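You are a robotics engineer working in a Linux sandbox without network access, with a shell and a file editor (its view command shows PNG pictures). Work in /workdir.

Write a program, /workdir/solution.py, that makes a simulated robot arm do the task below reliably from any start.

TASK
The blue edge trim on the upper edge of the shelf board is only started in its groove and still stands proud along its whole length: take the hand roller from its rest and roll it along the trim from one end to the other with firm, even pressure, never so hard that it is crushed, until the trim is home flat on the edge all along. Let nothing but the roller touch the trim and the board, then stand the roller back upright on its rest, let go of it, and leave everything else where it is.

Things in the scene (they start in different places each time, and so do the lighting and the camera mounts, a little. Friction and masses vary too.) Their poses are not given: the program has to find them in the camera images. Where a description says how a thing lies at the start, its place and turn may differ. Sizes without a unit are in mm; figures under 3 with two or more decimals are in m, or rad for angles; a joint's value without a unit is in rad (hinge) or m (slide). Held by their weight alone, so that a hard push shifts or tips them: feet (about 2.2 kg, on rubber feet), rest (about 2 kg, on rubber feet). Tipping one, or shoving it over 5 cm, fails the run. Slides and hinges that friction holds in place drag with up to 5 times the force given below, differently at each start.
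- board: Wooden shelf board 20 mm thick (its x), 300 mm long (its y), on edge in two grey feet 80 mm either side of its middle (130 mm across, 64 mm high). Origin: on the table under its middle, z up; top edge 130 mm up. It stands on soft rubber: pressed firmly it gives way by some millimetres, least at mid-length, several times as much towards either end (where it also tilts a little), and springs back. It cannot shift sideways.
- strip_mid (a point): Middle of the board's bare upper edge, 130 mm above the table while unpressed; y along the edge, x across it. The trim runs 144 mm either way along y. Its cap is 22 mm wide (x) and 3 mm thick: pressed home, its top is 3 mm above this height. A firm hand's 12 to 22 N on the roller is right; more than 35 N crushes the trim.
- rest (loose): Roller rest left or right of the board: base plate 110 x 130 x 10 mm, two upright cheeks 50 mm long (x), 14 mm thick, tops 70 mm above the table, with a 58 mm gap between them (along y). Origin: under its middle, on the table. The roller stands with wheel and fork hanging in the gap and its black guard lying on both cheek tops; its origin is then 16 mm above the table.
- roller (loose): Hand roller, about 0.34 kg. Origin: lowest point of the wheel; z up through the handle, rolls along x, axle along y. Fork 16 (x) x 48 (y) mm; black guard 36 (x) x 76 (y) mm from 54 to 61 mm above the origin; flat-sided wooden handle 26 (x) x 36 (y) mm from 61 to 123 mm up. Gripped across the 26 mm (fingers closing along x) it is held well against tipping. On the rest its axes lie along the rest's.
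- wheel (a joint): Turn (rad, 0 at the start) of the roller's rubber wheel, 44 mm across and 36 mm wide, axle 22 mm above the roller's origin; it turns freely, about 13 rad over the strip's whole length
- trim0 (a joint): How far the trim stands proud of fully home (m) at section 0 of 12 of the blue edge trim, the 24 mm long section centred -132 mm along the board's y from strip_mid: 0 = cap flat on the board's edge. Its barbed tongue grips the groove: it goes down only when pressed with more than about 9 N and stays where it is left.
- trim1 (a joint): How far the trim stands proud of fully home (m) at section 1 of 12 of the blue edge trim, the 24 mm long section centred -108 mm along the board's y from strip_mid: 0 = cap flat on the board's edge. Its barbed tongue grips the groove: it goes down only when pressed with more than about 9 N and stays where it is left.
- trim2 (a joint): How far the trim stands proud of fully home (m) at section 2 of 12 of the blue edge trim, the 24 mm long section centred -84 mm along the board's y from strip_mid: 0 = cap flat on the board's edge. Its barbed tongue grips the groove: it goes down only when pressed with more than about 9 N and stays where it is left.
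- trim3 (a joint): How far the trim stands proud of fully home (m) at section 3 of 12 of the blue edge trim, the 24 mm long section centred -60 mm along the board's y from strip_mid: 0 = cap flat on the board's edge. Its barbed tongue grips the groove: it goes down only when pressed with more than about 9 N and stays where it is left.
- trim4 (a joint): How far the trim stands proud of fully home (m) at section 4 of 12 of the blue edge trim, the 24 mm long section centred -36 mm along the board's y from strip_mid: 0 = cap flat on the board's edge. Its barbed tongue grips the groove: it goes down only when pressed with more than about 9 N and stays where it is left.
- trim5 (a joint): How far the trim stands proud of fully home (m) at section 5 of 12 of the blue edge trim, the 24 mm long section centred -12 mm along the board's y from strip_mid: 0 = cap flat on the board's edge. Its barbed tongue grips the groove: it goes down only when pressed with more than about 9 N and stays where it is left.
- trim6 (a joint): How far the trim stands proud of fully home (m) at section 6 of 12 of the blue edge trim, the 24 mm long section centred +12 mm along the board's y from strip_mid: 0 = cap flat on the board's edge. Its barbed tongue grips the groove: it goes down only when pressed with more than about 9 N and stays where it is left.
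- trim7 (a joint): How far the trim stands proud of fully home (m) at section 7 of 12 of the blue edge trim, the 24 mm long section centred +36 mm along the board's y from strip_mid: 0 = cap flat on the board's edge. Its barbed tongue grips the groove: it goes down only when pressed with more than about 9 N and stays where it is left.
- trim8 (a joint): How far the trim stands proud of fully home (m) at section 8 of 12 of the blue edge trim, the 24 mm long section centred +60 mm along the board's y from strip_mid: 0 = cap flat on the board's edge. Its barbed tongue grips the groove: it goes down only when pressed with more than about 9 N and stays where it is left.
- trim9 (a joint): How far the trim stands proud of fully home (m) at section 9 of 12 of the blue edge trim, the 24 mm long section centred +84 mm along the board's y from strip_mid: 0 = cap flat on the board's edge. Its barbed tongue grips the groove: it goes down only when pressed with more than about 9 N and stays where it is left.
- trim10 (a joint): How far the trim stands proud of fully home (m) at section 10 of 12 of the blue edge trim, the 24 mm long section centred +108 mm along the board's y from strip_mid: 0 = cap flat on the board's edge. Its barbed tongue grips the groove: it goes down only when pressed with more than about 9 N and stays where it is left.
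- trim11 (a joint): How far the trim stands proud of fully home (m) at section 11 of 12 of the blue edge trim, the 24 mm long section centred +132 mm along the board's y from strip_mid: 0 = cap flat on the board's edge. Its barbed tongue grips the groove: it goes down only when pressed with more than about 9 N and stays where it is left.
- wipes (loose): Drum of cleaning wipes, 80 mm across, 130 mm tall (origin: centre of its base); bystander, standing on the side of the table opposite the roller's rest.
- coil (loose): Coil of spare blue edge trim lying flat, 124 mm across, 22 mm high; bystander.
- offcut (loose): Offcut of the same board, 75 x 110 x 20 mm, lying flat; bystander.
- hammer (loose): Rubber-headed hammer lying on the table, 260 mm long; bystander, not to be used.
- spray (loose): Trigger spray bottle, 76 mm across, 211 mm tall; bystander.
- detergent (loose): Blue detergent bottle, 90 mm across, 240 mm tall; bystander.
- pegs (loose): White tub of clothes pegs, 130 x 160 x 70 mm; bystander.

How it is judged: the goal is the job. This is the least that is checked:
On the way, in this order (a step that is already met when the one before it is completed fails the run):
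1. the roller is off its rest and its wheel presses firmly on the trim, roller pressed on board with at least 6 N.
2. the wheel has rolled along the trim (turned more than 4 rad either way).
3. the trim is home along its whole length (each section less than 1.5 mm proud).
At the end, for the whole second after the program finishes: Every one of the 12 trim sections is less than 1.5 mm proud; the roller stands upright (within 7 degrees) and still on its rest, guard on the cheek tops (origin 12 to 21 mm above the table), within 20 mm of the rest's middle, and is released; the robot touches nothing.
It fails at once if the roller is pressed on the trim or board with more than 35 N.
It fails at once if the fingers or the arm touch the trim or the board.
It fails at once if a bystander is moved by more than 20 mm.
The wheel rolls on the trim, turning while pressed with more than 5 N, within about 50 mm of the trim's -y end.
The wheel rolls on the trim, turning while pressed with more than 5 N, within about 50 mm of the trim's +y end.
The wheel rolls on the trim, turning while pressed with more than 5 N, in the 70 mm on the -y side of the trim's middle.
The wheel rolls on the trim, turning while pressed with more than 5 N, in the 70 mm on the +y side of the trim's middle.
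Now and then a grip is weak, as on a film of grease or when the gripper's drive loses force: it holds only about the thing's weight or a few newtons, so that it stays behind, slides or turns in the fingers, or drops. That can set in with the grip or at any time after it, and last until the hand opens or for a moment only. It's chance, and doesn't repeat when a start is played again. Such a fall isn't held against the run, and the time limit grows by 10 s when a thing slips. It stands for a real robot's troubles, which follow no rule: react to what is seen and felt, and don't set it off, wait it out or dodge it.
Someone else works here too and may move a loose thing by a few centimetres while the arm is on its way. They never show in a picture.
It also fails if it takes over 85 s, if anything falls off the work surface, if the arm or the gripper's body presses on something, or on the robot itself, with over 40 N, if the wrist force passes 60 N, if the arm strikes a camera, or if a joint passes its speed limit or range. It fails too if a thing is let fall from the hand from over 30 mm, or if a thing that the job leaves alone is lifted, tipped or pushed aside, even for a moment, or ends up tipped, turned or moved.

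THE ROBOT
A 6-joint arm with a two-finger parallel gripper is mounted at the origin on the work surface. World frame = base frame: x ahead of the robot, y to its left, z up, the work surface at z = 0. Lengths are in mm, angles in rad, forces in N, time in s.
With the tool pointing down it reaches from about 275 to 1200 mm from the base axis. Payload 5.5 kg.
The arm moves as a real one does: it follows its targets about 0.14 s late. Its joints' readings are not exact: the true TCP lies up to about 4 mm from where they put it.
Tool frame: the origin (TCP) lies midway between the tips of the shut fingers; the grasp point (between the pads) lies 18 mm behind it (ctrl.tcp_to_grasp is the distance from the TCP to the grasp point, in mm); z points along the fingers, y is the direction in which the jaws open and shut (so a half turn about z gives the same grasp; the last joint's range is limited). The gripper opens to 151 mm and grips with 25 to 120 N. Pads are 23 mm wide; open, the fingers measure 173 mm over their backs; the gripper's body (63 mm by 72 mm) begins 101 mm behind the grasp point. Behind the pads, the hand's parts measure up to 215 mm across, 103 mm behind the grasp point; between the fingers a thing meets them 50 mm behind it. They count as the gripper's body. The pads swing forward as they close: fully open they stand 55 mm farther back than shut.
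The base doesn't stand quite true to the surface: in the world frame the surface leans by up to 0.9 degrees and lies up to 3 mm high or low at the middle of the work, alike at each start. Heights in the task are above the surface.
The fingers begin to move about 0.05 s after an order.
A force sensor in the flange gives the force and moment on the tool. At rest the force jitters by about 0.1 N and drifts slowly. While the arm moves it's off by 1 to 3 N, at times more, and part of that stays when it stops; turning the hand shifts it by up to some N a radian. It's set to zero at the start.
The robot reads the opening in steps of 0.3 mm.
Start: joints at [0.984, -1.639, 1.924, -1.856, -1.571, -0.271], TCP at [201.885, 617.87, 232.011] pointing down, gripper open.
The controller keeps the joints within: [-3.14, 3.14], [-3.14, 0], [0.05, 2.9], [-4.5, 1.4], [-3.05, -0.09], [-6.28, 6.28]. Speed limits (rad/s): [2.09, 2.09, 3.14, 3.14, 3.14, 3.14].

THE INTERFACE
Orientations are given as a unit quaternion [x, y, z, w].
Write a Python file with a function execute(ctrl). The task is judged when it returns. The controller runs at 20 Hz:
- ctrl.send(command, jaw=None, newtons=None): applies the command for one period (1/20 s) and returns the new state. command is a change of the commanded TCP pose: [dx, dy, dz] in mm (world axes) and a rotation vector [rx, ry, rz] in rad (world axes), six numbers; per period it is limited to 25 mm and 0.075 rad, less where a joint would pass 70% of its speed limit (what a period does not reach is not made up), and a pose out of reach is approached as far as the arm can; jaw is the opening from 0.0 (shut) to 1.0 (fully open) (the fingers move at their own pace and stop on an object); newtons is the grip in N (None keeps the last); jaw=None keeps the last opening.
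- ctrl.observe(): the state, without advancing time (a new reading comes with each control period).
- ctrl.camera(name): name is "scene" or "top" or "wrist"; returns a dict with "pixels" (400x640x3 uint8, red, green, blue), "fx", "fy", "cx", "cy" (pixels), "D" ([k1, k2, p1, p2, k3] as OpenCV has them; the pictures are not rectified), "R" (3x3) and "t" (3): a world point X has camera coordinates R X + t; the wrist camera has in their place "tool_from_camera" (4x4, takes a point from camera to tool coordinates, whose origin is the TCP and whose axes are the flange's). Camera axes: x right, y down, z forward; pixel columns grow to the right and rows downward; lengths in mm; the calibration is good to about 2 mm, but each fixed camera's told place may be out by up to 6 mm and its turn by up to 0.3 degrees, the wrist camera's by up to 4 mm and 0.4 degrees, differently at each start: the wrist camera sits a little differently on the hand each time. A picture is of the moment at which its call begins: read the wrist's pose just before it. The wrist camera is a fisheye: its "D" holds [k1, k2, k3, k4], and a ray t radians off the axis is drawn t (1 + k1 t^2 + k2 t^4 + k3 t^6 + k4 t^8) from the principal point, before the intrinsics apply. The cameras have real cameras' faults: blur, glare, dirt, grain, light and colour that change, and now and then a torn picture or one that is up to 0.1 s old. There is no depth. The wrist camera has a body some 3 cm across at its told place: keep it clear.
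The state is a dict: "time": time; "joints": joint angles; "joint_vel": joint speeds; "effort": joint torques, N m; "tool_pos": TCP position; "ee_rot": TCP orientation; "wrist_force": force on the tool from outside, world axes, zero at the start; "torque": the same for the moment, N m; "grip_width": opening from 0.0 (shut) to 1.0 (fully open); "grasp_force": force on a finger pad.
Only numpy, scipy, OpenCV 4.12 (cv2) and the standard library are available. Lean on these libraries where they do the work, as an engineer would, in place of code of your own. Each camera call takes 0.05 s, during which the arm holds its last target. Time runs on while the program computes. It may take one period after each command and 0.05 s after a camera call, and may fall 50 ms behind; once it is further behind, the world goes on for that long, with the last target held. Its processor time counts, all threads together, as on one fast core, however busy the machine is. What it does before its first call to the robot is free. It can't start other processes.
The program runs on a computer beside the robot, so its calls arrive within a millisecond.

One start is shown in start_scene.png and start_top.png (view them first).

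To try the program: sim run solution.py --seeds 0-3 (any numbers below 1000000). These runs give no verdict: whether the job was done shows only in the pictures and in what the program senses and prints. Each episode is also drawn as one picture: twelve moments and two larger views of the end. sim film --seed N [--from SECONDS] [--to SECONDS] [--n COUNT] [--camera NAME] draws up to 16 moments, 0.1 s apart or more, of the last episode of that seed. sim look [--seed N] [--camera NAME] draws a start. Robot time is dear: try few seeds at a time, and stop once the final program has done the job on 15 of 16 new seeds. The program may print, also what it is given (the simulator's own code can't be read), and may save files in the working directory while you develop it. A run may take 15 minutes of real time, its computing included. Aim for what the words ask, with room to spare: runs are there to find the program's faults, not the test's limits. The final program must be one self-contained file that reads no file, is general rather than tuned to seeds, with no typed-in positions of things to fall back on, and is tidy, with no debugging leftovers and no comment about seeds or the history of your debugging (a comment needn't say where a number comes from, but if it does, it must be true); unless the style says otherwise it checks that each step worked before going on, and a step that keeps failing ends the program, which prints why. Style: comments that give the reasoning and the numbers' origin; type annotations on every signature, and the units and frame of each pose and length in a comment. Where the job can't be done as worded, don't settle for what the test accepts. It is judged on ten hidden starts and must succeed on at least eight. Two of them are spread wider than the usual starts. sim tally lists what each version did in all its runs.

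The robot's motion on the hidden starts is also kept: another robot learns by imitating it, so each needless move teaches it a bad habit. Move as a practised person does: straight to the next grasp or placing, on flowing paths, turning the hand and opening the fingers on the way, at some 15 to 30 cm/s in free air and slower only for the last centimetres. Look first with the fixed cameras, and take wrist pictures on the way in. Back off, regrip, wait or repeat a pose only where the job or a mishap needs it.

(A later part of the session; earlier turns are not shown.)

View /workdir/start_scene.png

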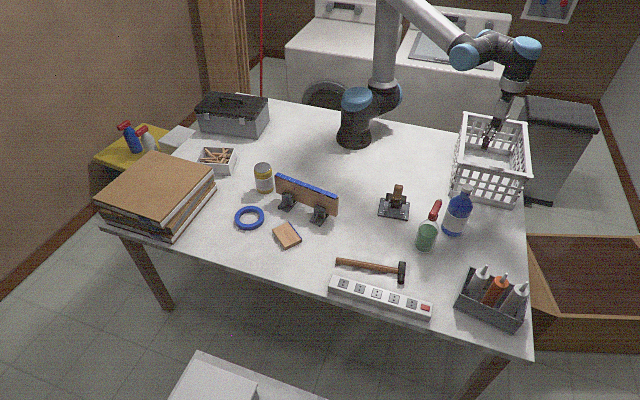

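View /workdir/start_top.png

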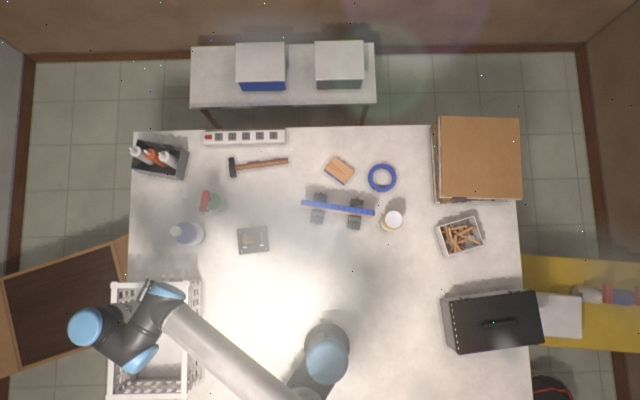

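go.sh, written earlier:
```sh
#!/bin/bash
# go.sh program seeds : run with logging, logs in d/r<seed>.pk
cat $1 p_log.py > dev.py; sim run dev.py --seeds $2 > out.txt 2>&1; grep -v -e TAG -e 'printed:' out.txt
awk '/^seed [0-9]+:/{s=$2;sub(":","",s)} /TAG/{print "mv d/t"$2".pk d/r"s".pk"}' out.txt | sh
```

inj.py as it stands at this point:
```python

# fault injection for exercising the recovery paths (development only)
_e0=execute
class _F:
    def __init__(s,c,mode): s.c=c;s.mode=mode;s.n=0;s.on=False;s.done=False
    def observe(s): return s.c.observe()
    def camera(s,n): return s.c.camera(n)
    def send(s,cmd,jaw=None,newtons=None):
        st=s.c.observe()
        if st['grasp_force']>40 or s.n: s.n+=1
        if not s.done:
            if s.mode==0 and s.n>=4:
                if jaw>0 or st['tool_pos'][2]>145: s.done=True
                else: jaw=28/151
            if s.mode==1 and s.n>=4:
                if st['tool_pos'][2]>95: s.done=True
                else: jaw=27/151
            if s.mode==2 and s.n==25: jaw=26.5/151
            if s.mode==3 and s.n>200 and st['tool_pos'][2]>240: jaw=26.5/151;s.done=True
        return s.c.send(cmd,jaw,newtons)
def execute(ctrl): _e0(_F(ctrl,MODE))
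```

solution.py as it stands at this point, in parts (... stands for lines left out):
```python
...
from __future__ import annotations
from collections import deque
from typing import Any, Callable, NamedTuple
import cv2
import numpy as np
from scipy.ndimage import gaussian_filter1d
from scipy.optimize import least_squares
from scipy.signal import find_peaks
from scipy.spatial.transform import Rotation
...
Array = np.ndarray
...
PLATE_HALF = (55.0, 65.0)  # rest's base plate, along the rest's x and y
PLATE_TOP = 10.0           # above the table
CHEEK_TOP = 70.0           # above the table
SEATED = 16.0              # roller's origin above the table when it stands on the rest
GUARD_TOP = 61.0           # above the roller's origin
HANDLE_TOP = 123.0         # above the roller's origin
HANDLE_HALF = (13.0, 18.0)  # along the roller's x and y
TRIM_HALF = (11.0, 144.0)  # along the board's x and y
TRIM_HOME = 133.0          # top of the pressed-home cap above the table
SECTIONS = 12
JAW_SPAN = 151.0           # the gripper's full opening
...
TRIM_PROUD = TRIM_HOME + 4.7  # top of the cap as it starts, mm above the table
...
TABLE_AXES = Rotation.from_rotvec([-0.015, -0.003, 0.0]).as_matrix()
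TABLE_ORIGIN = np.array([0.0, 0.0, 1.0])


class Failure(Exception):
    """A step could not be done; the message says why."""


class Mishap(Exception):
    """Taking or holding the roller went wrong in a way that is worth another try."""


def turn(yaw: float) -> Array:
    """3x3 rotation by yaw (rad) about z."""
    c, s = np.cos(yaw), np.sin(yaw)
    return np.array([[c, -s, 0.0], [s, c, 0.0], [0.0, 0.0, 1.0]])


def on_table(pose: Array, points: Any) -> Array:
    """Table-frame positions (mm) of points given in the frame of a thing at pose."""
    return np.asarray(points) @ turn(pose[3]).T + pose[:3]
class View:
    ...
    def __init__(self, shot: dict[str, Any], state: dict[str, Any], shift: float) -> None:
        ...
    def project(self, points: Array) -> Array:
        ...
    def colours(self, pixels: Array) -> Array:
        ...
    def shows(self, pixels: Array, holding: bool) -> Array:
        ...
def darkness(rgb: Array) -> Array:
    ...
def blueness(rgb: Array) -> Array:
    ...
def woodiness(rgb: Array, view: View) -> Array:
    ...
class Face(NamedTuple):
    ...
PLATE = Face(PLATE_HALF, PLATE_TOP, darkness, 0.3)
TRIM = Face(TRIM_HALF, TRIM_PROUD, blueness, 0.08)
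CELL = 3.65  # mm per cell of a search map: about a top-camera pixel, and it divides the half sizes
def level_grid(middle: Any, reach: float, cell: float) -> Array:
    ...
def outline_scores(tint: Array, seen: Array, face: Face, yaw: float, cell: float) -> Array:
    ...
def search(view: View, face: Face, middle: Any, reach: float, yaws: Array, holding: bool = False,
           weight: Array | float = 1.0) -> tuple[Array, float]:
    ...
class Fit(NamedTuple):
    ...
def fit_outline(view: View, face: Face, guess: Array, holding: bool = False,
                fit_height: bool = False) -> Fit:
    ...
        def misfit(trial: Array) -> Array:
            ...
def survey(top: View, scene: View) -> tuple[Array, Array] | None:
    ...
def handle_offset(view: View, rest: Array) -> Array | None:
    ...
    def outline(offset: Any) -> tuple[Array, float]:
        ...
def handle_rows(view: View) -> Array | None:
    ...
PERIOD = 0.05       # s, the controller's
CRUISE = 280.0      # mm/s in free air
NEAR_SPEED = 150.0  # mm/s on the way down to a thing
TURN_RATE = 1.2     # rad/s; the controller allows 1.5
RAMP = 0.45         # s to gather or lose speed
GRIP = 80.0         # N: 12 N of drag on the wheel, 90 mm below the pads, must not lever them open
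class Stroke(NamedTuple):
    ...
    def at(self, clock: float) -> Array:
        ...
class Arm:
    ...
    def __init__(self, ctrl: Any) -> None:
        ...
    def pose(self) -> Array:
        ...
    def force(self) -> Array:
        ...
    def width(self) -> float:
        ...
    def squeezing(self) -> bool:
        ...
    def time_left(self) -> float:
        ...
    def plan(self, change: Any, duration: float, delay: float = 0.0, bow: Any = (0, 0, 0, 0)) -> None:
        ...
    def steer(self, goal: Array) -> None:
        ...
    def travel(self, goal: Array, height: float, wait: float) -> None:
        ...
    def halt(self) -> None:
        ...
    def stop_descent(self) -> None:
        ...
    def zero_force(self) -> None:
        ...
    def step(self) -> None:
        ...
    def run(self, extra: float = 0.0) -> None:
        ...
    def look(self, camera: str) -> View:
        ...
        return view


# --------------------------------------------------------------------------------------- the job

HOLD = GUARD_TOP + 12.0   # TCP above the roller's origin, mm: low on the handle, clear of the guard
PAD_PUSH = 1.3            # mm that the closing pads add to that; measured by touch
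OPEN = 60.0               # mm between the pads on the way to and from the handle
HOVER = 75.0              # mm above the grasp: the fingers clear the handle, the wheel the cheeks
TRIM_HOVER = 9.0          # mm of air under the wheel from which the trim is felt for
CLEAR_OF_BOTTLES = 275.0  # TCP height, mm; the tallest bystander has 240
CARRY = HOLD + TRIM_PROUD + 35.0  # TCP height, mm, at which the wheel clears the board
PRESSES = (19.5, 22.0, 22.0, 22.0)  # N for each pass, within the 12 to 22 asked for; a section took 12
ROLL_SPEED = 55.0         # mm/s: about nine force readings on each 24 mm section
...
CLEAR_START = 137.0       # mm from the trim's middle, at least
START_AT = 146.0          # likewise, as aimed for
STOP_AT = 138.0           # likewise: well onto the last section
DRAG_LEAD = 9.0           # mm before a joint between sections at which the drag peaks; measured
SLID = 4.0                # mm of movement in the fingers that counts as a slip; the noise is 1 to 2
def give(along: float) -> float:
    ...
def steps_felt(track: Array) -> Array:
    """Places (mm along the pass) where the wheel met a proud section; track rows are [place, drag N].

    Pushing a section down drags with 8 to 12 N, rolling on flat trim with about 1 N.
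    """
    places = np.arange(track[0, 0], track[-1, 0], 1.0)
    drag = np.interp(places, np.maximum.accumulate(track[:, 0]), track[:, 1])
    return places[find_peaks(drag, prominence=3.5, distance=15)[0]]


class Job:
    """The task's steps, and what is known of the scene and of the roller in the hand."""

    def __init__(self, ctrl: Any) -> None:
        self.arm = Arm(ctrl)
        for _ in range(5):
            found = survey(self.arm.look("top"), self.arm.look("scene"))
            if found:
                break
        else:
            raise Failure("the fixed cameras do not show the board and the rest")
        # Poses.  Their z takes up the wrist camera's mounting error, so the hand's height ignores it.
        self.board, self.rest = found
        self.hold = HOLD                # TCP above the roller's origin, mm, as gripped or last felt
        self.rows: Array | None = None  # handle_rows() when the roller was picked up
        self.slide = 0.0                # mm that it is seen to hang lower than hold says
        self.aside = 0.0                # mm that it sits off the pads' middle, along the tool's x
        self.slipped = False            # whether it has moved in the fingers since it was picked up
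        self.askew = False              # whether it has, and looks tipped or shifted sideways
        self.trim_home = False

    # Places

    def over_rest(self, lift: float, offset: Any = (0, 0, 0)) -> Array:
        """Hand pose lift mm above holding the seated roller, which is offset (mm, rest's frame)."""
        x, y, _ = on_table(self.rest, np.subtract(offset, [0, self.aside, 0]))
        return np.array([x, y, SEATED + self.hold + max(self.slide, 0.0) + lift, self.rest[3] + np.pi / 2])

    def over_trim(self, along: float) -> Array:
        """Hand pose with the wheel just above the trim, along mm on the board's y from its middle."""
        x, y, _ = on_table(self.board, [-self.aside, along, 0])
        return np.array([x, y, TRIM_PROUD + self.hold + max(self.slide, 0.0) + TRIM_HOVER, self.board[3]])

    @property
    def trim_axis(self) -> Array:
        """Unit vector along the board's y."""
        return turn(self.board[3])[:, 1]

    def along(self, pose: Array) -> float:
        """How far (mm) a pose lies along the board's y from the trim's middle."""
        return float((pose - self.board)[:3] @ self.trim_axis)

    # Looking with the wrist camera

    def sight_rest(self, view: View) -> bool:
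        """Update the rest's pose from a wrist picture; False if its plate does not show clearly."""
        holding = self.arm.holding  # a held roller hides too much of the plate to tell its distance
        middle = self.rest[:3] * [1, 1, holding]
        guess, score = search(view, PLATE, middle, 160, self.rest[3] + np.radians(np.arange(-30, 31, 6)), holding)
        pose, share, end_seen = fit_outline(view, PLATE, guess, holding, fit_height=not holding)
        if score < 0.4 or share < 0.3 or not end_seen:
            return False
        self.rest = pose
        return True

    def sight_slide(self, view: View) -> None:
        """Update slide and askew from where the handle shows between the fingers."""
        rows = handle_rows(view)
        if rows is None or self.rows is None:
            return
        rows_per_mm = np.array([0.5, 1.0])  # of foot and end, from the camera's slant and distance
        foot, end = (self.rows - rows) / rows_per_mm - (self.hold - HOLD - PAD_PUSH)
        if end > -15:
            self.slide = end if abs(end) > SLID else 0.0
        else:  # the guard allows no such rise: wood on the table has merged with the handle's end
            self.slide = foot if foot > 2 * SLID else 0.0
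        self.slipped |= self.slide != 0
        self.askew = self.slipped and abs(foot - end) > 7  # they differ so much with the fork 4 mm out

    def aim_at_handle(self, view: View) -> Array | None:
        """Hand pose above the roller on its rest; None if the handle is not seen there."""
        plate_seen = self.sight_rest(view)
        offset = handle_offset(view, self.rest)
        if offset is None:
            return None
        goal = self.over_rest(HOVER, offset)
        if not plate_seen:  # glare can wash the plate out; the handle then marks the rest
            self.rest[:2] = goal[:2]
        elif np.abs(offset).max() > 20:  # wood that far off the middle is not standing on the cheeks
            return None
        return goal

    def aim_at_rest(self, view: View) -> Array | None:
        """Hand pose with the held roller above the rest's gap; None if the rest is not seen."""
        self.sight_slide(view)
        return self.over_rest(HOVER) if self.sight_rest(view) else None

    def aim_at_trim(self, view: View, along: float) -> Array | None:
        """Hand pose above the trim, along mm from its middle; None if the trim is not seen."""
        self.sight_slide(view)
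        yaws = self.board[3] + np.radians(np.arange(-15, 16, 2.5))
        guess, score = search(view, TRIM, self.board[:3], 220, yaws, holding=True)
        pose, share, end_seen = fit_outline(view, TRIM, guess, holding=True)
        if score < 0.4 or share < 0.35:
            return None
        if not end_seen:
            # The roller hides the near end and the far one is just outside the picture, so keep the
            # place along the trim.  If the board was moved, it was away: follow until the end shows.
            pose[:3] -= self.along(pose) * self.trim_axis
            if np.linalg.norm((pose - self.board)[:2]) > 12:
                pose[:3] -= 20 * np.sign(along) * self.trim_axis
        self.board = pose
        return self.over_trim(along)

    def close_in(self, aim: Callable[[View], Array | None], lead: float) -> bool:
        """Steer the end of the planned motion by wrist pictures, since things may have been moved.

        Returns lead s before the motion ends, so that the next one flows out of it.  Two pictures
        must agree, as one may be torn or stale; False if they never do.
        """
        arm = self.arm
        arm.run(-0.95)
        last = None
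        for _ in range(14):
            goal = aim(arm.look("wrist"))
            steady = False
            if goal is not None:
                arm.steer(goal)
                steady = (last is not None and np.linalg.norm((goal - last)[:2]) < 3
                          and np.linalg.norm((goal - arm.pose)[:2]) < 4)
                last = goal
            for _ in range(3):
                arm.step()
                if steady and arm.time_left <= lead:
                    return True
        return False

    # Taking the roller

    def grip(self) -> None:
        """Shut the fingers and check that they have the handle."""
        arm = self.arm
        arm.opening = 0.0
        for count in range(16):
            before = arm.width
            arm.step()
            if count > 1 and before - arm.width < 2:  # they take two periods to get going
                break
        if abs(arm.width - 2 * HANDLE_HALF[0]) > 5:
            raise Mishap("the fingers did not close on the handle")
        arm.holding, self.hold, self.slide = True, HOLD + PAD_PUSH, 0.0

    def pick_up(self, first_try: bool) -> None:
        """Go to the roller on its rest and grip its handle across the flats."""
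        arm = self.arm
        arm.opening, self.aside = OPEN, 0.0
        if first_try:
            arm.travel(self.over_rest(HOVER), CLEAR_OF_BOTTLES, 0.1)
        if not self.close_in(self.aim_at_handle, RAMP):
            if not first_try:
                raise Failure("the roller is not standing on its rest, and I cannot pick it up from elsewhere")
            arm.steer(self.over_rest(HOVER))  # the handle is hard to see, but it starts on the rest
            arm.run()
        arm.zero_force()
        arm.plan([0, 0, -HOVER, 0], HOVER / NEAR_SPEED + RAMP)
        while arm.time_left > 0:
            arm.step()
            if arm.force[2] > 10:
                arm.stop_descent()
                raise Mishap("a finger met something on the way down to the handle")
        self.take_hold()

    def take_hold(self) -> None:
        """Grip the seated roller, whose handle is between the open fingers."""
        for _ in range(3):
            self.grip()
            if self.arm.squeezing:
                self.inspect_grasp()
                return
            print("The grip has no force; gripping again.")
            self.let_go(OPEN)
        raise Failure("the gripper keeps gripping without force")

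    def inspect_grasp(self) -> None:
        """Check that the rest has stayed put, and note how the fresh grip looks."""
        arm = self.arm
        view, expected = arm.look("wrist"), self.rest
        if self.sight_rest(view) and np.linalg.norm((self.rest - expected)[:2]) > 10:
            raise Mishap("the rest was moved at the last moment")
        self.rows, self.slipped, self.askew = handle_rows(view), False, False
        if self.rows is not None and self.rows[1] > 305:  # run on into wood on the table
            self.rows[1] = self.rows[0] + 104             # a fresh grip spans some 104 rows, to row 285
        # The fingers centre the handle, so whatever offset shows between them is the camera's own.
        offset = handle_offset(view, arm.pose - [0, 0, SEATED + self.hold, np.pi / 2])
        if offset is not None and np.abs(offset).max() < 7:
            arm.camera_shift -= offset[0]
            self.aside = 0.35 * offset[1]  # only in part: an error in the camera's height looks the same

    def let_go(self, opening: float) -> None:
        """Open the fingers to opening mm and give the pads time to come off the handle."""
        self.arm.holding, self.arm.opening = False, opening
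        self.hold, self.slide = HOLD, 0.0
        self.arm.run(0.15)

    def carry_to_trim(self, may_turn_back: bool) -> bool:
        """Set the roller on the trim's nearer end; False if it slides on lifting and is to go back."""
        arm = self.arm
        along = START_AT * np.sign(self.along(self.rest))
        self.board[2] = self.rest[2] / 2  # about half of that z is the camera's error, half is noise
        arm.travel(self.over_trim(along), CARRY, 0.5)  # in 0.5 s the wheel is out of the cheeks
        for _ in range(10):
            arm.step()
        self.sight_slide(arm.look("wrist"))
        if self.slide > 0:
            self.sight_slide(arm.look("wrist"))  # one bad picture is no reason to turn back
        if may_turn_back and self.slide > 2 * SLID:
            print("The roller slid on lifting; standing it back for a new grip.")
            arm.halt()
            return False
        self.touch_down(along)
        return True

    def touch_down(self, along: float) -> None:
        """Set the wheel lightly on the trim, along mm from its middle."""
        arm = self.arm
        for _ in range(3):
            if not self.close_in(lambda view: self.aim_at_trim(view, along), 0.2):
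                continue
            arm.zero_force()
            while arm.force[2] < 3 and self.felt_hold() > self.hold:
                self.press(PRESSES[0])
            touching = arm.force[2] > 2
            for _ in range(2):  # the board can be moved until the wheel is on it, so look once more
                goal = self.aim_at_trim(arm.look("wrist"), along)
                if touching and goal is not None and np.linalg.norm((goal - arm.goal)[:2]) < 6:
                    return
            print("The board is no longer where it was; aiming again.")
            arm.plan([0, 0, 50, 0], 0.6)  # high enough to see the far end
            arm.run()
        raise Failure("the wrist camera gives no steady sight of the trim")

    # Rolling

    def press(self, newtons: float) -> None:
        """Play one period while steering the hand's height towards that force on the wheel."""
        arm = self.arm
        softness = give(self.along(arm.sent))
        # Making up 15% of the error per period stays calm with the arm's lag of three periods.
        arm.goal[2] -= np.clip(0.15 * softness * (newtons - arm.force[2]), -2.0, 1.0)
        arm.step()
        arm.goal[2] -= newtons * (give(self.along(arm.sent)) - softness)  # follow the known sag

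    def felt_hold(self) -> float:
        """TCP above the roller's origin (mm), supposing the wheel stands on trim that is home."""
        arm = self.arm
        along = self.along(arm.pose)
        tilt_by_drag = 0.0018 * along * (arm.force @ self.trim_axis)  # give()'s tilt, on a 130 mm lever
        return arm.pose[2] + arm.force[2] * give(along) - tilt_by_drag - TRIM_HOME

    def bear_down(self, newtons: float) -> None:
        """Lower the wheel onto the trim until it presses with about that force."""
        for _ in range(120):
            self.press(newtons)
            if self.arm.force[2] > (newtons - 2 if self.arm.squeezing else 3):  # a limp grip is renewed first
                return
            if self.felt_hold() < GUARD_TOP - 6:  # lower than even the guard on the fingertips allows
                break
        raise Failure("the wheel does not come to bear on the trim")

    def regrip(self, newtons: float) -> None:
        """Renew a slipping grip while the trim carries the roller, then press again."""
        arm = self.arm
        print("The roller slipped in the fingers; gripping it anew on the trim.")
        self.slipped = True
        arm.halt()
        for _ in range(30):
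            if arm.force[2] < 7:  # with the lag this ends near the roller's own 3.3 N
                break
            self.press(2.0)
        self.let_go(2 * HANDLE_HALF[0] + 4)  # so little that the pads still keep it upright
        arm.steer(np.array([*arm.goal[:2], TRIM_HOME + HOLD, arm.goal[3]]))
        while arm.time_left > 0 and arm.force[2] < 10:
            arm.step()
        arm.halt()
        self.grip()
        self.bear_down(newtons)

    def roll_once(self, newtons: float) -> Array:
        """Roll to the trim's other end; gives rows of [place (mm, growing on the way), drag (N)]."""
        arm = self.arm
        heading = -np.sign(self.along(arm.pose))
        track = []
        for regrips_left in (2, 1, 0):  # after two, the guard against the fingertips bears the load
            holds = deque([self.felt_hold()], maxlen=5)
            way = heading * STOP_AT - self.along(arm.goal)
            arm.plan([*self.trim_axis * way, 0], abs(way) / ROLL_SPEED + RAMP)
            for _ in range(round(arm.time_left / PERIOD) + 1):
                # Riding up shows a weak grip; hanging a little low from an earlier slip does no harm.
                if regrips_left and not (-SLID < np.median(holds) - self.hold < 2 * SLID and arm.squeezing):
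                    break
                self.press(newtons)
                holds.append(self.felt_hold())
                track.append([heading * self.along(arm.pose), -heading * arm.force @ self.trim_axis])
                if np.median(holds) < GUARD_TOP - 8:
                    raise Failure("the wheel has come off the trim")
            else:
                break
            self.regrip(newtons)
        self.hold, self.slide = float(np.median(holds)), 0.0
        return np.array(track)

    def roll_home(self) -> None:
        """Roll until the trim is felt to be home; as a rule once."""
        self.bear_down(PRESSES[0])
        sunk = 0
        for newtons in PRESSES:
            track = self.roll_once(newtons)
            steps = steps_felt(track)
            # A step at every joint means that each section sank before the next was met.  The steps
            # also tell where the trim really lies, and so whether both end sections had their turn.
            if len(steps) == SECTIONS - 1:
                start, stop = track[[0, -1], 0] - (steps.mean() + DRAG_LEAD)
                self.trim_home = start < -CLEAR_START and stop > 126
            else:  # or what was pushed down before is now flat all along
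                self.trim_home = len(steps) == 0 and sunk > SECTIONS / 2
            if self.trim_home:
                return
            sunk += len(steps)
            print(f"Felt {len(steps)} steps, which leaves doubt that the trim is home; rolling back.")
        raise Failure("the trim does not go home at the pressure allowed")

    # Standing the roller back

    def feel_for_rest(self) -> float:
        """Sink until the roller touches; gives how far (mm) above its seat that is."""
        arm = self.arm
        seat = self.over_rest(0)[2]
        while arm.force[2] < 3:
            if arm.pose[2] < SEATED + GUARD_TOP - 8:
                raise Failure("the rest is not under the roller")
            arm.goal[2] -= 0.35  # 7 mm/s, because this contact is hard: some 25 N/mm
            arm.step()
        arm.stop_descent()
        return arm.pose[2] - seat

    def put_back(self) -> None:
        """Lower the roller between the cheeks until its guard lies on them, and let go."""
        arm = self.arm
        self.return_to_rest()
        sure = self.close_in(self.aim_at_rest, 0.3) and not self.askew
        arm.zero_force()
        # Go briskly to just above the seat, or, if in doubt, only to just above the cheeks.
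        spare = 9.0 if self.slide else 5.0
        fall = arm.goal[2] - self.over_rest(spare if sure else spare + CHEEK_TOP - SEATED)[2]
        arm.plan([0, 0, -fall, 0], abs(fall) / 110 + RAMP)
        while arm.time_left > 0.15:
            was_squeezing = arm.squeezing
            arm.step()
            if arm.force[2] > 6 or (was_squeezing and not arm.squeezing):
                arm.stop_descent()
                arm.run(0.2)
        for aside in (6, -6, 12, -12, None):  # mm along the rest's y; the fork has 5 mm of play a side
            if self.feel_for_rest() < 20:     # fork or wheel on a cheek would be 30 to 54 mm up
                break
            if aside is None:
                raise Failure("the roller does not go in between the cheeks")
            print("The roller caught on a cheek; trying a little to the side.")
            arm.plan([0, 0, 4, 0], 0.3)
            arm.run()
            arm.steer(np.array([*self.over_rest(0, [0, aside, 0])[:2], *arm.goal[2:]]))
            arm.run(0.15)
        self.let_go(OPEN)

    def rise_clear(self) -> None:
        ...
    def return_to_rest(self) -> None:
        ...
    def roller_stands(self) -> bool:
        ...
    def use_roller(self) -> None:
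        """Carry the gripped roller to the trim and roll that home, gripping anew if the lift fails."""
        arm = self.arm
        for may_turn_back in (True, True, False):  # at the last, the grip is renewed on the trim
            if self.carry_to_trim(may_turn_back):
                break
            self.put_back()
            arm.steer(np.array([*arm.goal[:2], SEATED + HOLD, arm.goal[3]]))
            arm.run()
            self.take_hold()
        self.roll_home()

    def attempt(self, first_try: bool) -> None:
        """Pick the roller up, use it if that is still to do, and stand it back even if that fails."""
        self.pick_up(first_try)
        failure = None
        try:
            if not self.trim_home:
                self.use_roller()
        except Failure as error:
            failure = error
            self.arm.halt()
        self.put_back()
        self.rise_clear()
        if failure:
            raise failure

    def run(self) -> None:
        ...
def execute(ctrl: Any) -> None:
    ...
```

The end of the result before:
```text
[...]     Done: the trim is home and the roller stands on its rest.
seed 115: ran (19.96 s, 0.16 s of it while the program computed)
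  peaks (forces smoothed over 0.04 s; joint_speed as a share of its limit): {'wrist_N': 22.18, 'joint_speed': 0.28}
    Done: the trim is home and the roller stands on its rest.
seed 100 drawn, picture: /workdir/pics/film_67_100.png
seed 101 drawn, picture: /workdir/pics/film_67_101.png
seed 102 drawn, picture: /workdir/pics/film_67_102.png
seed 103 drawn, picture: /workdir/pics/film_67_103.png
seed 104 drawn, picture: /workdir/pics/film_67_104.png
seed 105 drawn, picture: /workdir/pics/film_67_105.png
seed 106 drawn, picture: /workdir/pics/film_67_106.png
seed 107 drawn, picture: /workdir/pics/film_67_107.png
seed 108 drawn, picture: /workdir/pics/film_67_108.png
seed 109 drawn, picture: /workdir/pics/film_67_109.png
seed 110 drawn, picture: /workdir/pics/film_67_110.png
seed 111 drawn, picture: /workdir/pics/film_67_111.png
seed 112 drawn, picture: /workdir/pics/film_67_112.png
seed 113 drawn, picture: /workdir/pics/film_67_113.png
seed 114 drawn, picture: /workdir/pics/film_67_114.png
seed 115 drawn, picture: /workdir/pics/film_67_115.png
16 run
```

```bash
cd /workdir; sim film --seed 102 --from 6.5 --to 12.5 --n 16 --camera wrist; sim film --seed 105 --from 7 --to 13 --n 16 --camera wrist
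```

View /workdir/pics/film_67_105.png

```text
picture: /workdir/pics/part_0_102.png
picture: /workdir/pics/part_1_105.png
```

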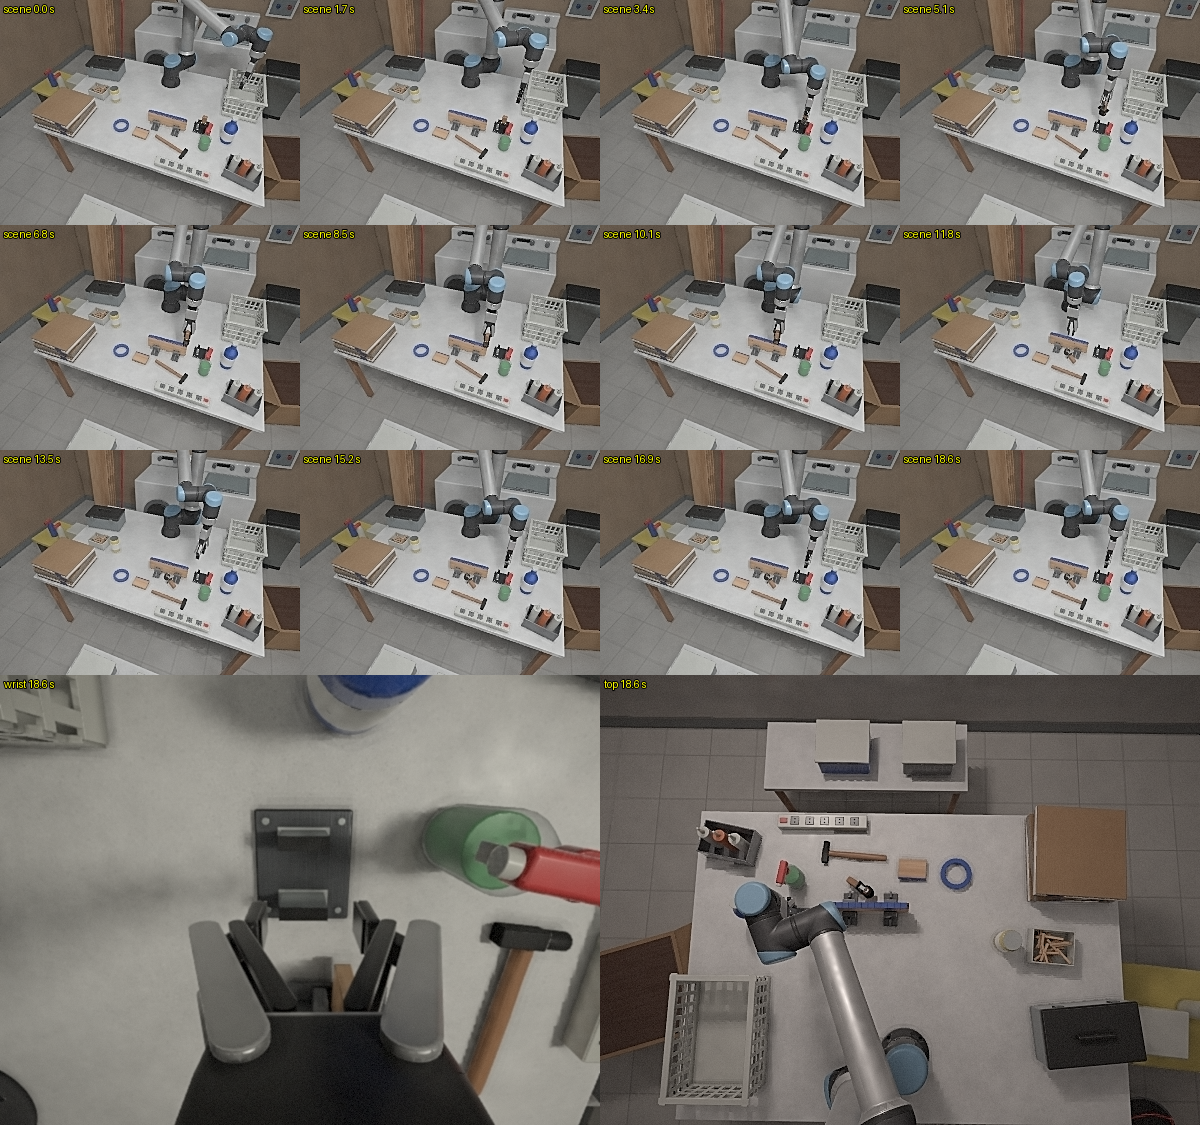

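View /workdir/pics/part_0_102.png

View /workdir/pics/part_1_105.png

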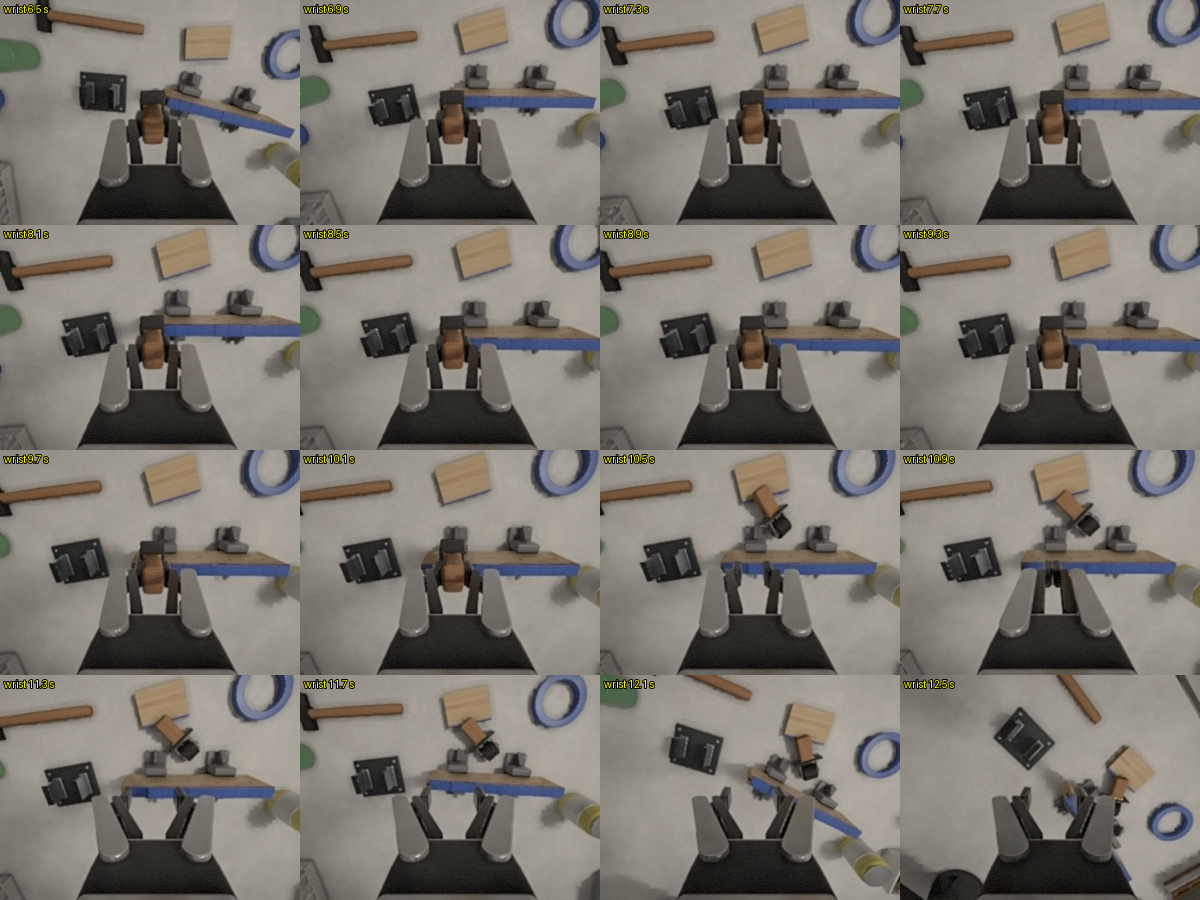

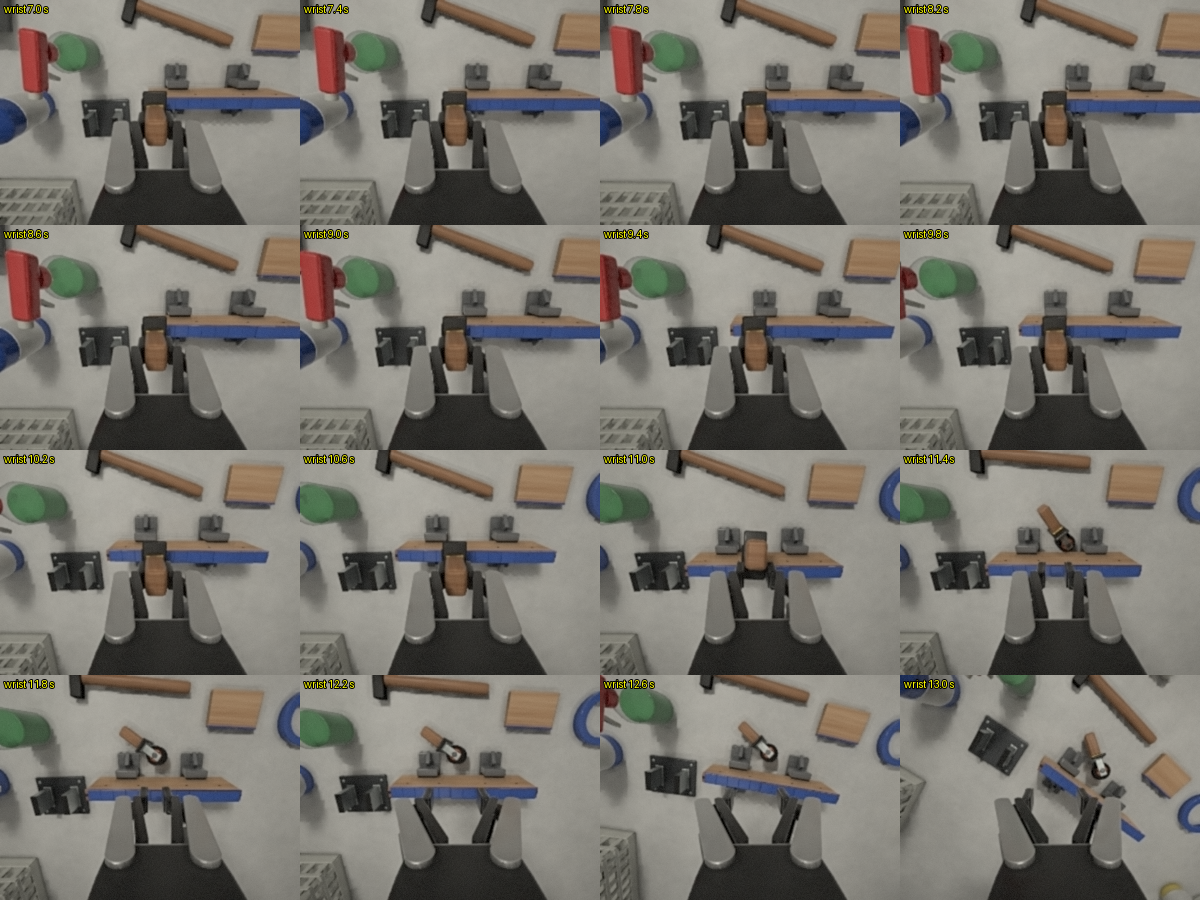

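```bash
cd /workdir; python3 - <<'E'
v=open('work.py').read()
def rep(x,y):
    global v
    assert v.count(x)==1,x
    v=v.replace(x,y)
def span(a,b,y): rep(v[v.index(a):v.index(b,v.index(a))],y)
rep('''another try."""
''','''another try."""


class BadGrip(Exception):
    """The roller is still in the hand but has to be stood on its rest and gripped anew."""
''')
rep('''        self.askew = False              # whether it has, and looks tipped or shifted sideways
''','''        self.skew = 0.0                 # mm, roughly, that it is seen to have gone sideways
        self.regripped = False          # whether this grip has been renewed on the trim
        self.checked_at = 0.0           # mm along the trim where the board was last seen in place
        self.sunk = 0                   # steps in the trim felt on earlier passes
''')
rep("Update slide and askew","Update slide and skew")
rep("        self.askew = self.slipped and abs(foot - end) > 7  # they differ so much with the fork 4 mm out\n","        self.skew = abs(foot - end) / 1.8  # in a straight slide the two agree\n")
rep("self.rows, self.slipped, self.askew =","self.rows, self.slipped, self.regripped =")
rep("and not self.askew","and not (self.slipped and self.skew > 4)")
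rep('''        guess, score = search(view, PLATE, middle, 160, self.rest[3] + np.radians(np.arange(-30, 31, 6)), holding)
''','''        yaws = self.rest[3] + np.radians(np.arange(-30, 31, 6))
        guess, score = search(view, PLATE, middle, 160, yaws, holding)
''')
span("    def aim_at_trim","    def close_in",'''    def sight_trim(self, view: View, sag: float) -> Fit | None:
        """The board in a wrist picture, its trim being sag mm lower than at the start; None if unseen."""
        yaws = self.board[3] + np.radians(np.arange(-15, 16, 2.5))
        guess, score = search(view, TRIM, self.board[:3] - [0, 0, sag], 220, yaws, holding=True)
        fit = fit_outline(view, TRIM, guess, holding=True)
        print(' trim',round(self.arm.state['time'],2),self.arm.pose,fit.pose,round(score,2),round(fit.share,2),fit.end_seen,round(self.slide,1))#D
        if score < 0.4 or fit.share < 0.35:
            return None
        if not fit.end_seen:  # one end is behind the roller, the other just outside the picture
            fit.pose[:3] -= self.along(fit.pose) * self.trim_axis
        return fit

    def aim_at_trim(self, view: View, along: float) -> Array | None:
        """Hand pose above the trim, along mm from its middle; None if the trim is not seen."""
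        self.sight_slide(view)
        fit = self.sight_trim(view, 0.0)
        if fit is None:
            return None
        if not fit.end_seen and np.linalg.norm((fit.pose - self.board)[:2]) > 12:
            fit.pose[:3] -= 20 * np.sign(along) * self.trim_axis  # moved away: follow until the end shows
        self.board = fit.pose
        return self.over_trim(along)

    def board_in_place(self, if_unseen: bool) -> bool:
        """With the wheel down: whether the trim is still under it and has not moved lengthwise."""
        arm, verdict = self.arm, if_unseen
        for _ in range(2):  # one bad picture is not believed
            fit = self.sight_trim(arm.look("wrist"), 2.0 + arm.force[2] * give(0.0))
            if fit is not None:
                across = (arm.pose - fit.pose)[:3] @ turn(fit.pose[3])[:, 0] + self.aside
                print('  place',round(across,1),round(self.along(fit.pose),1))#D
                # Within 7 mm the roller would stand by itself on the 22 mm cap.
                verdict = abs(across) < 7 and abs(self.along(fit.pose)) < 14
                if verdict:
                    break
        return verdict

''')
rep("def carry_to_trim(self, may_turn_back: bool) -> bool:","def carry_to_trim(self, may_turn_back: bool) -> None:")
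rep("Set the roller on the trim's nearer end; False if it slides on lifting and is to go back.","Lift the roller, checking that it comes along, and set it on the trim's nearer end.")
span('''            print("The roller slid on lifting''',"    def touch_down",'''            raise BadGrip("the roller slid on lifting")
        self.touch_down(along)

''')
span("            while arm.force[2] < 3 and self.felt","    # Rolling",'''            while arm.force[2] < 3 and self.felt_hold() > self.hold + min(self.slide, 0.0) - 3:
                self.press(PRESSES[0])
            if arm.force[2] > 2 and self.board_in_place(if_unseen=False):
                return
            self.lift_off_moved_board()
        raise Failure("the wrist camera gives no steady sight of the trim")

    def lift_off_moved_board(self) -> None:
        """Rise straight up, high enough to see the trim's far end."""
        print("The board is no longer where it was; aiming again.")
        self.arm.plan([0, 0, 50, 0], 0.6)
        self.arm.run()

''')
span("    def bear_down","    # Standing the roller back",'''    def bear_down(self, newtons: float) -> None:
        """Lower the wheel until it presses with about that force; roll_on() checks the outcome."""
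        for _ in range(120):
            self.press(newtons)
            enough = newtons - 2 if self.arm.squeezing else 3  # a limp grip is not loaded
            if self.arm.force[2] > enough or self.felt_hold() < LEAST_HOLD:
                return

    def ease_off(self) -> None:
        """Stop rolling and take the pressure off."""
        self.arm.halt()
        for _ in range(30):
            if self.arm.force[2] < 7:  # with the lag this ends near the roller's own 3.3 N
                return
            self.press(2.0)

    def mend_grip(self, newtons: float) -> None:
        """Deal with a slip felt while rolling; the wheel stands on the trim, which is in place."""
        arm = self.arm
        self.sight_slide(arm.look("wrist"))
        print('   at',arm.state['time'],self.along(arm.pose),self.felt_hold(),self.hold,arm.state['grasp_force'],self.slide,self.skew)#D
        if arm.squeezing and (self.slide == 0 or self.regripped):
            # Too little to see, or a new grip was no help: the guard on the fingertips ends the slide.
            self.bear_down(newtons)
            self.hold, self.slide = self.felt_hold(), 0.0
            if self.hold < LEAST_HOLD:
                raise Failure("the wheel does not come to bear on the trim")
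            return
        if self.regripped or self.skew > 10:  # tipped that far, it could topple if let go here
            raise BadGrip("the roller is slipping and cannot be gripped anew on the trim")
        print("The roller slipped in the fingers; gripping it anew on the trim.")
        self.slipped = self.regripped = True
        self.let_go(2 * HANDLE_HALF[0] + 4)  # so little that the pads still keep it upright
        arm.steer(np.array([*arm.goal[:2], TRIM_HOME + HOLD, arm.goal[3]]))
        while arm.time_left > 0 and arm.force[2] < 10:
            arm.step()
        arm.halt()
        self.grip()

    def roll_on(self, heading: float, newtons: float, track: list[list[float]]) -> bool:
        """Roll to the end on the board's heading * y side, adding to track; False if disturbed."""
        arm = self.arm
        holds = deque([self.felt_hold()], maxlen=5)
        way = heading * STOP_AT - self.along(arm.goal)
        arm.plan([*self.trim_axis * way, 0], abs(way) / ROLL_SPEED + RAMP)
        next_look = arm.clock + 1.0  # a board shifted under the wheel can feel just as before
        while arm.time_left > 0:
            # Riding up shows a weak grip; hanging a little low from an earlier slip does no harm.
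            gripped = arm.squeezing and -SLID < np.median(holds) - self.hold < 2 * SLID
            if not gripped or arm.force[2] < 6:
                return False
            self.press(newtons)
            holds.append(self.felt_hold())
            track.append([heading * self.along(arm.pose), -heading * arm.force @ self.trim_axis])
            if arm.time_left == 0 or (arm.clock > next_look and arm.time_left > 0.5):
                if not self.board_in_place(if_unseen=True):
                    return False
                self.checked_at, next_look = self.along(arm.pose), arm.clock + 1.0
        self.hold, self.slide = float(np.median(holds)), 0.0
        return True

    def roll_once(self, newtons: float) -> Array:
        """Make one pass to the other end; gives rows of [place (mm, growing on the way), drag (N)]."""
        self.checked_at = self.along(self.arm.pose)
        heading = -np.sign(self.checked_at)
        track: list[list[float]] = []
        for _ in range(6):
            self.bear_down(newtons)
            if self.roll_on(heading, newtons, track):
                return np.array(track)
            self.ease_off()
            # A wheel that has dropped off a moved board feels like a slip: look before opening the hand.
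            if self.board_in_place(if_unseen=False):
                self.mend_grip(newtons)
            else:
                track = [row for row in track if row[0] < heading * self.checked_at]
                self.lift_off_moved_board()
                self.touch_down(self.checked_at)
        raise Failure("the rolling keeps being disturbed")

    def roll_home(self) -> None:
        """Roll until the trim is felt to be home; as a rule once."""
        for newtons in PRESSES:
            track = self.roll_once(newtons)
            steps = steps_felt(track)
            print('pass',self.arm.state['time'],len(steps),'centre',steps.mean()+DRAG_LEAD if len(steps) else 0,'hold',self.hold,steps)#D
            # A step at every joint means that each section sank before the next was met.  The steps
            # also tell where the trim really lies, and so whether both end sections had their turn.
            if len(steps) == SECTIONS - 1:
                start, stop = track[[0, -1], 0] - (steps.mean() + DRAG_LEAD)
                self.trim_home = start < -CLEAR_START and stop > 126
            else:  # or what was pushed down before is now flat all along
                self.trim_home = len(steps) == 0 and self.sunk > 0
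            if self.trim_home:
                return
            self.sunk += len(steps)
            print(f"Felt {len(steps)} steps, which leaves doubt that the trim is home; rolling back.")
        raise Failure("the trim does not go home at the pressure allowed")

''')
rep("OPEN = 60.0 ","LEAST_HOLD = GUARD_TOP - 7.0  # mm: less than even the guard lying on the fingertips allows\nOPEN = 60.0 ")
rep("SEATED + GUARD_TOP - 8","SEATED + LEAST_HOLD")
span('''        """Carry the gripped''',"    def attempt",'''        """Carry the gripped roller to the trim and roll that home, with a new grip if need be."""
        arm = self.arm
        for may_turn_back in (True, True, False):  # at the last, a slide is left to be mended on the trim
            try:
                self.carry_to_trim(may_turn_back)
                self.roll_home()
                return
            except BadGrip as trouble:
                print(f"Bad grip: {trouble}; standing it on its rest for a new one.")
            arm.halt()
            self.put_back()
            arm.steer(np.array([*arm.goal[:2], SEATED + HOLD, arm.goal[3]]))
            arm.run()
            self.take_hold()
        raise Failure("the roller keeps slipping in the fingers")

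''')
open('work.py','w').write(v)
s=open('inj.py').read()
s=s.replace("if s.mode==2 and s.n==25: jaw=26.5/151","if s.mode==2 and 130<=s.n<132: jaw=26.5/151")
open('inj.py','w').write(s)
E
F() { grep -v -e '  handle' -e drawn -e '^     rest' -e '^     trim' -e survey -e '^    grip' | awk '/ place /{printf "(%s %s)",$2,$3;next}{print}'; }
for s in 102 105 103; do ./go.sh work.py $s | F; done; (cat work.py inj.py; echo MODE=2) > w2.py; ./go.sh w2.py 11 | F;  (cat work.py inj.py; echo MODE=1) > w2.py; ./go.sh w2.py 0 | F
```

```text
seed 102: ran (31.17 s, 0.12 s of it while the program computed)
  peaks (forces smoothed over 0.04 s; joint_speed as a share of its limit): {'wrist_N': 22.53, 'joint_speed': 0.32}; upsets: ['feet was moved 26 mm at 8.2 s']
    shift [-0.75  2.4   0.  ]
(-0.0 0.0)(22.9 1.0)(25.1 4.9)(24.8 5.5)(24.9 4.9)    The board is no longer where it was; aiming again.
(-0.5 -0.0)(1.4 -7.9)(2.0 1.8)(2.9 -0.4)(2.7 -2.0)(2.1 0.6)    pass 18.875 10 centre 9.055726686201671 hold 72.87153739224678 [-113.04  -88.04  -62.04  -37.04  -12.04   11.96   37.96   62.96   87.96  111.96]
    Felt 10 steps, which leaves doubt that the trim is home; rolling back.
(2.6 -0.2)(3.0 0.5)(2.6 1.2)(1.7 7.3)(-0.4 -1.2)    pass 24.575 0 centre 0 hold 73.78093202523158 []
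    touch 28.925 -0.2132899013098779 [-5.08 -1.47 11.51]
    final [0.29 0.57 0.  ]
    Done: the trim is home and the roller stands on its rest.
1 run
seed 105: ran (24.68 s, 0.13 s of it while the program computed)
  peaks (forces smoothed over 0.04 s; joint_speed as a share of its limit): {'wrist_N': 24.04, 'joint_speed': 0.33}; upsets: ['feet was moved 29 mm at 10.7 s']
    shift [ 4.16 -0.07  0.  ]
(0.7 0.0)(2.9 -3.8)(2.4 3.4)(30.3 1.4)    The board is no longer where it was; aiming again.
(0.2 0.7)(2.0 0.5)(2.2 -3.5)(2.1 -4.4)(1.3 2.5)    pass 18.0333 11 centre -1.1429304125838158 hold 72.79334031094842 [-138.42 -111.42  -86.42  -61.42  -34.42   -7.42   17.58   39.58   64.58   89.58  116.58]
    touch 22.4333 0.7049030691241285 [-2.88 -1.52  7.77]
    final [-1.78  1.9   0.  ]
    Done: the trim is home and the roller stands on its rest.
1 run
seed 103: ran (24.92 s, 0.12 s of it while the program computed)
  peaks (forces smoothed over 0.04 s; joint_speed as a share of its limit): {'wrist_N': 21.97, 'joint_speed': 0.5}; upsets: ['feet was moved 18 mm at 9.3 s']
    shift [1.23 0.49 0.  ]
(3.3 -15.0)(3.4 -15.1)    The board is no longer where it was; aiming again.
(-0.2 2.9)(0.1 4.5)(1.0 -1.0)(1.0 0.0)(0.5 4.0)(-1.2 -0.0)    pass 18.3167 11 centre 1.2631559842419158 hold 73.10461175544697 [-132.37 -107.37  -82.37  -58.37  -32.37   -7.37   16.63   41.63   68.63   91.63  116.63]
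    touch 22.6667 0.43075429870225435 [-3.67  5.31 10.98]
    final [-1.17  2.43  0.  ]
    Done: the trim is home and the roller stands on its rest.
1 run
seed 11: ran (25.93 s, 0.13 s of it while the program computed)
  peaks (forces smoothed over 0.04 s; joint_speed as a share of its limit): {'wrist_N': 23.73, 'joint_speed': 0.51}
    shift [ 0.47 -2.04  0.  ]
(-0.3 2.5)(0.1 4.7)(0.7 2.9)(-0.5 4.6)       at 14.1833 -18.426798475548605 73.4285280340535 74.3 79.30081294005504 0.0 6.111111111111111
(-1.0 4.6)       at 14.4333 -18.200913510821174 72.68652205478963 72.97387049711378 21.901462376117706 0.0 7.777777777777778
    The roller slipped in the fingers; gripping it anew on the trim.
(0.0 5.3)(-0.7 7.9)(-1.9 0.0)    pass 19.1833 11 centre 5.52899677739962 hold 73.68401607462408 [-129.29 -104.29  -79.29  -54.29  -29.29   -2.29   23.71   46.71   71.71   96.71  121.71]
    touch 23.6833 0.04814155452120872 [0.18 2.13 3.34]
    final [1.6  0.86 0.  ]
    Done: the trim is home and the roller stands on its rest.
1 run
seed 0: ran (26.04 s, 0.14 s of it while the program computed)
  peaks (forces smoothed over 0.04 s; joint_speed as a share of its limit): {'wrist_N': 23.37, 'joint_speed': 0.37}
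    shift [0.72 0.38 0.  ]
    Bad grip: the roller slid on lifting; standing it on its rest for a new one.
    touch 7.3417 -0.7343254622493447 [-3.02 -2.2   8.95]
    shift [0.09 0.56 0.  ]
(0.0 0.0)(1.7 -3.6)(2.2 0.0)(3.2 -2.6)(3.1 -3.8)(2.8 0.0)    pass 18.7917 11 centre -2.6996484297881587 hold 72.72827988504886 [-136.25 -111.25  -86.25  -61.25  -36.25  -11.25   12.75   37.75   62.75   87.75  112.75]
    touch 23.7917 0.8268628416646777 [-3.28 -1.85  8.66]
    final [-0.97  0.81  0.  ]
    Done: the trim is home and the roller stands on its rest.
1 run
```

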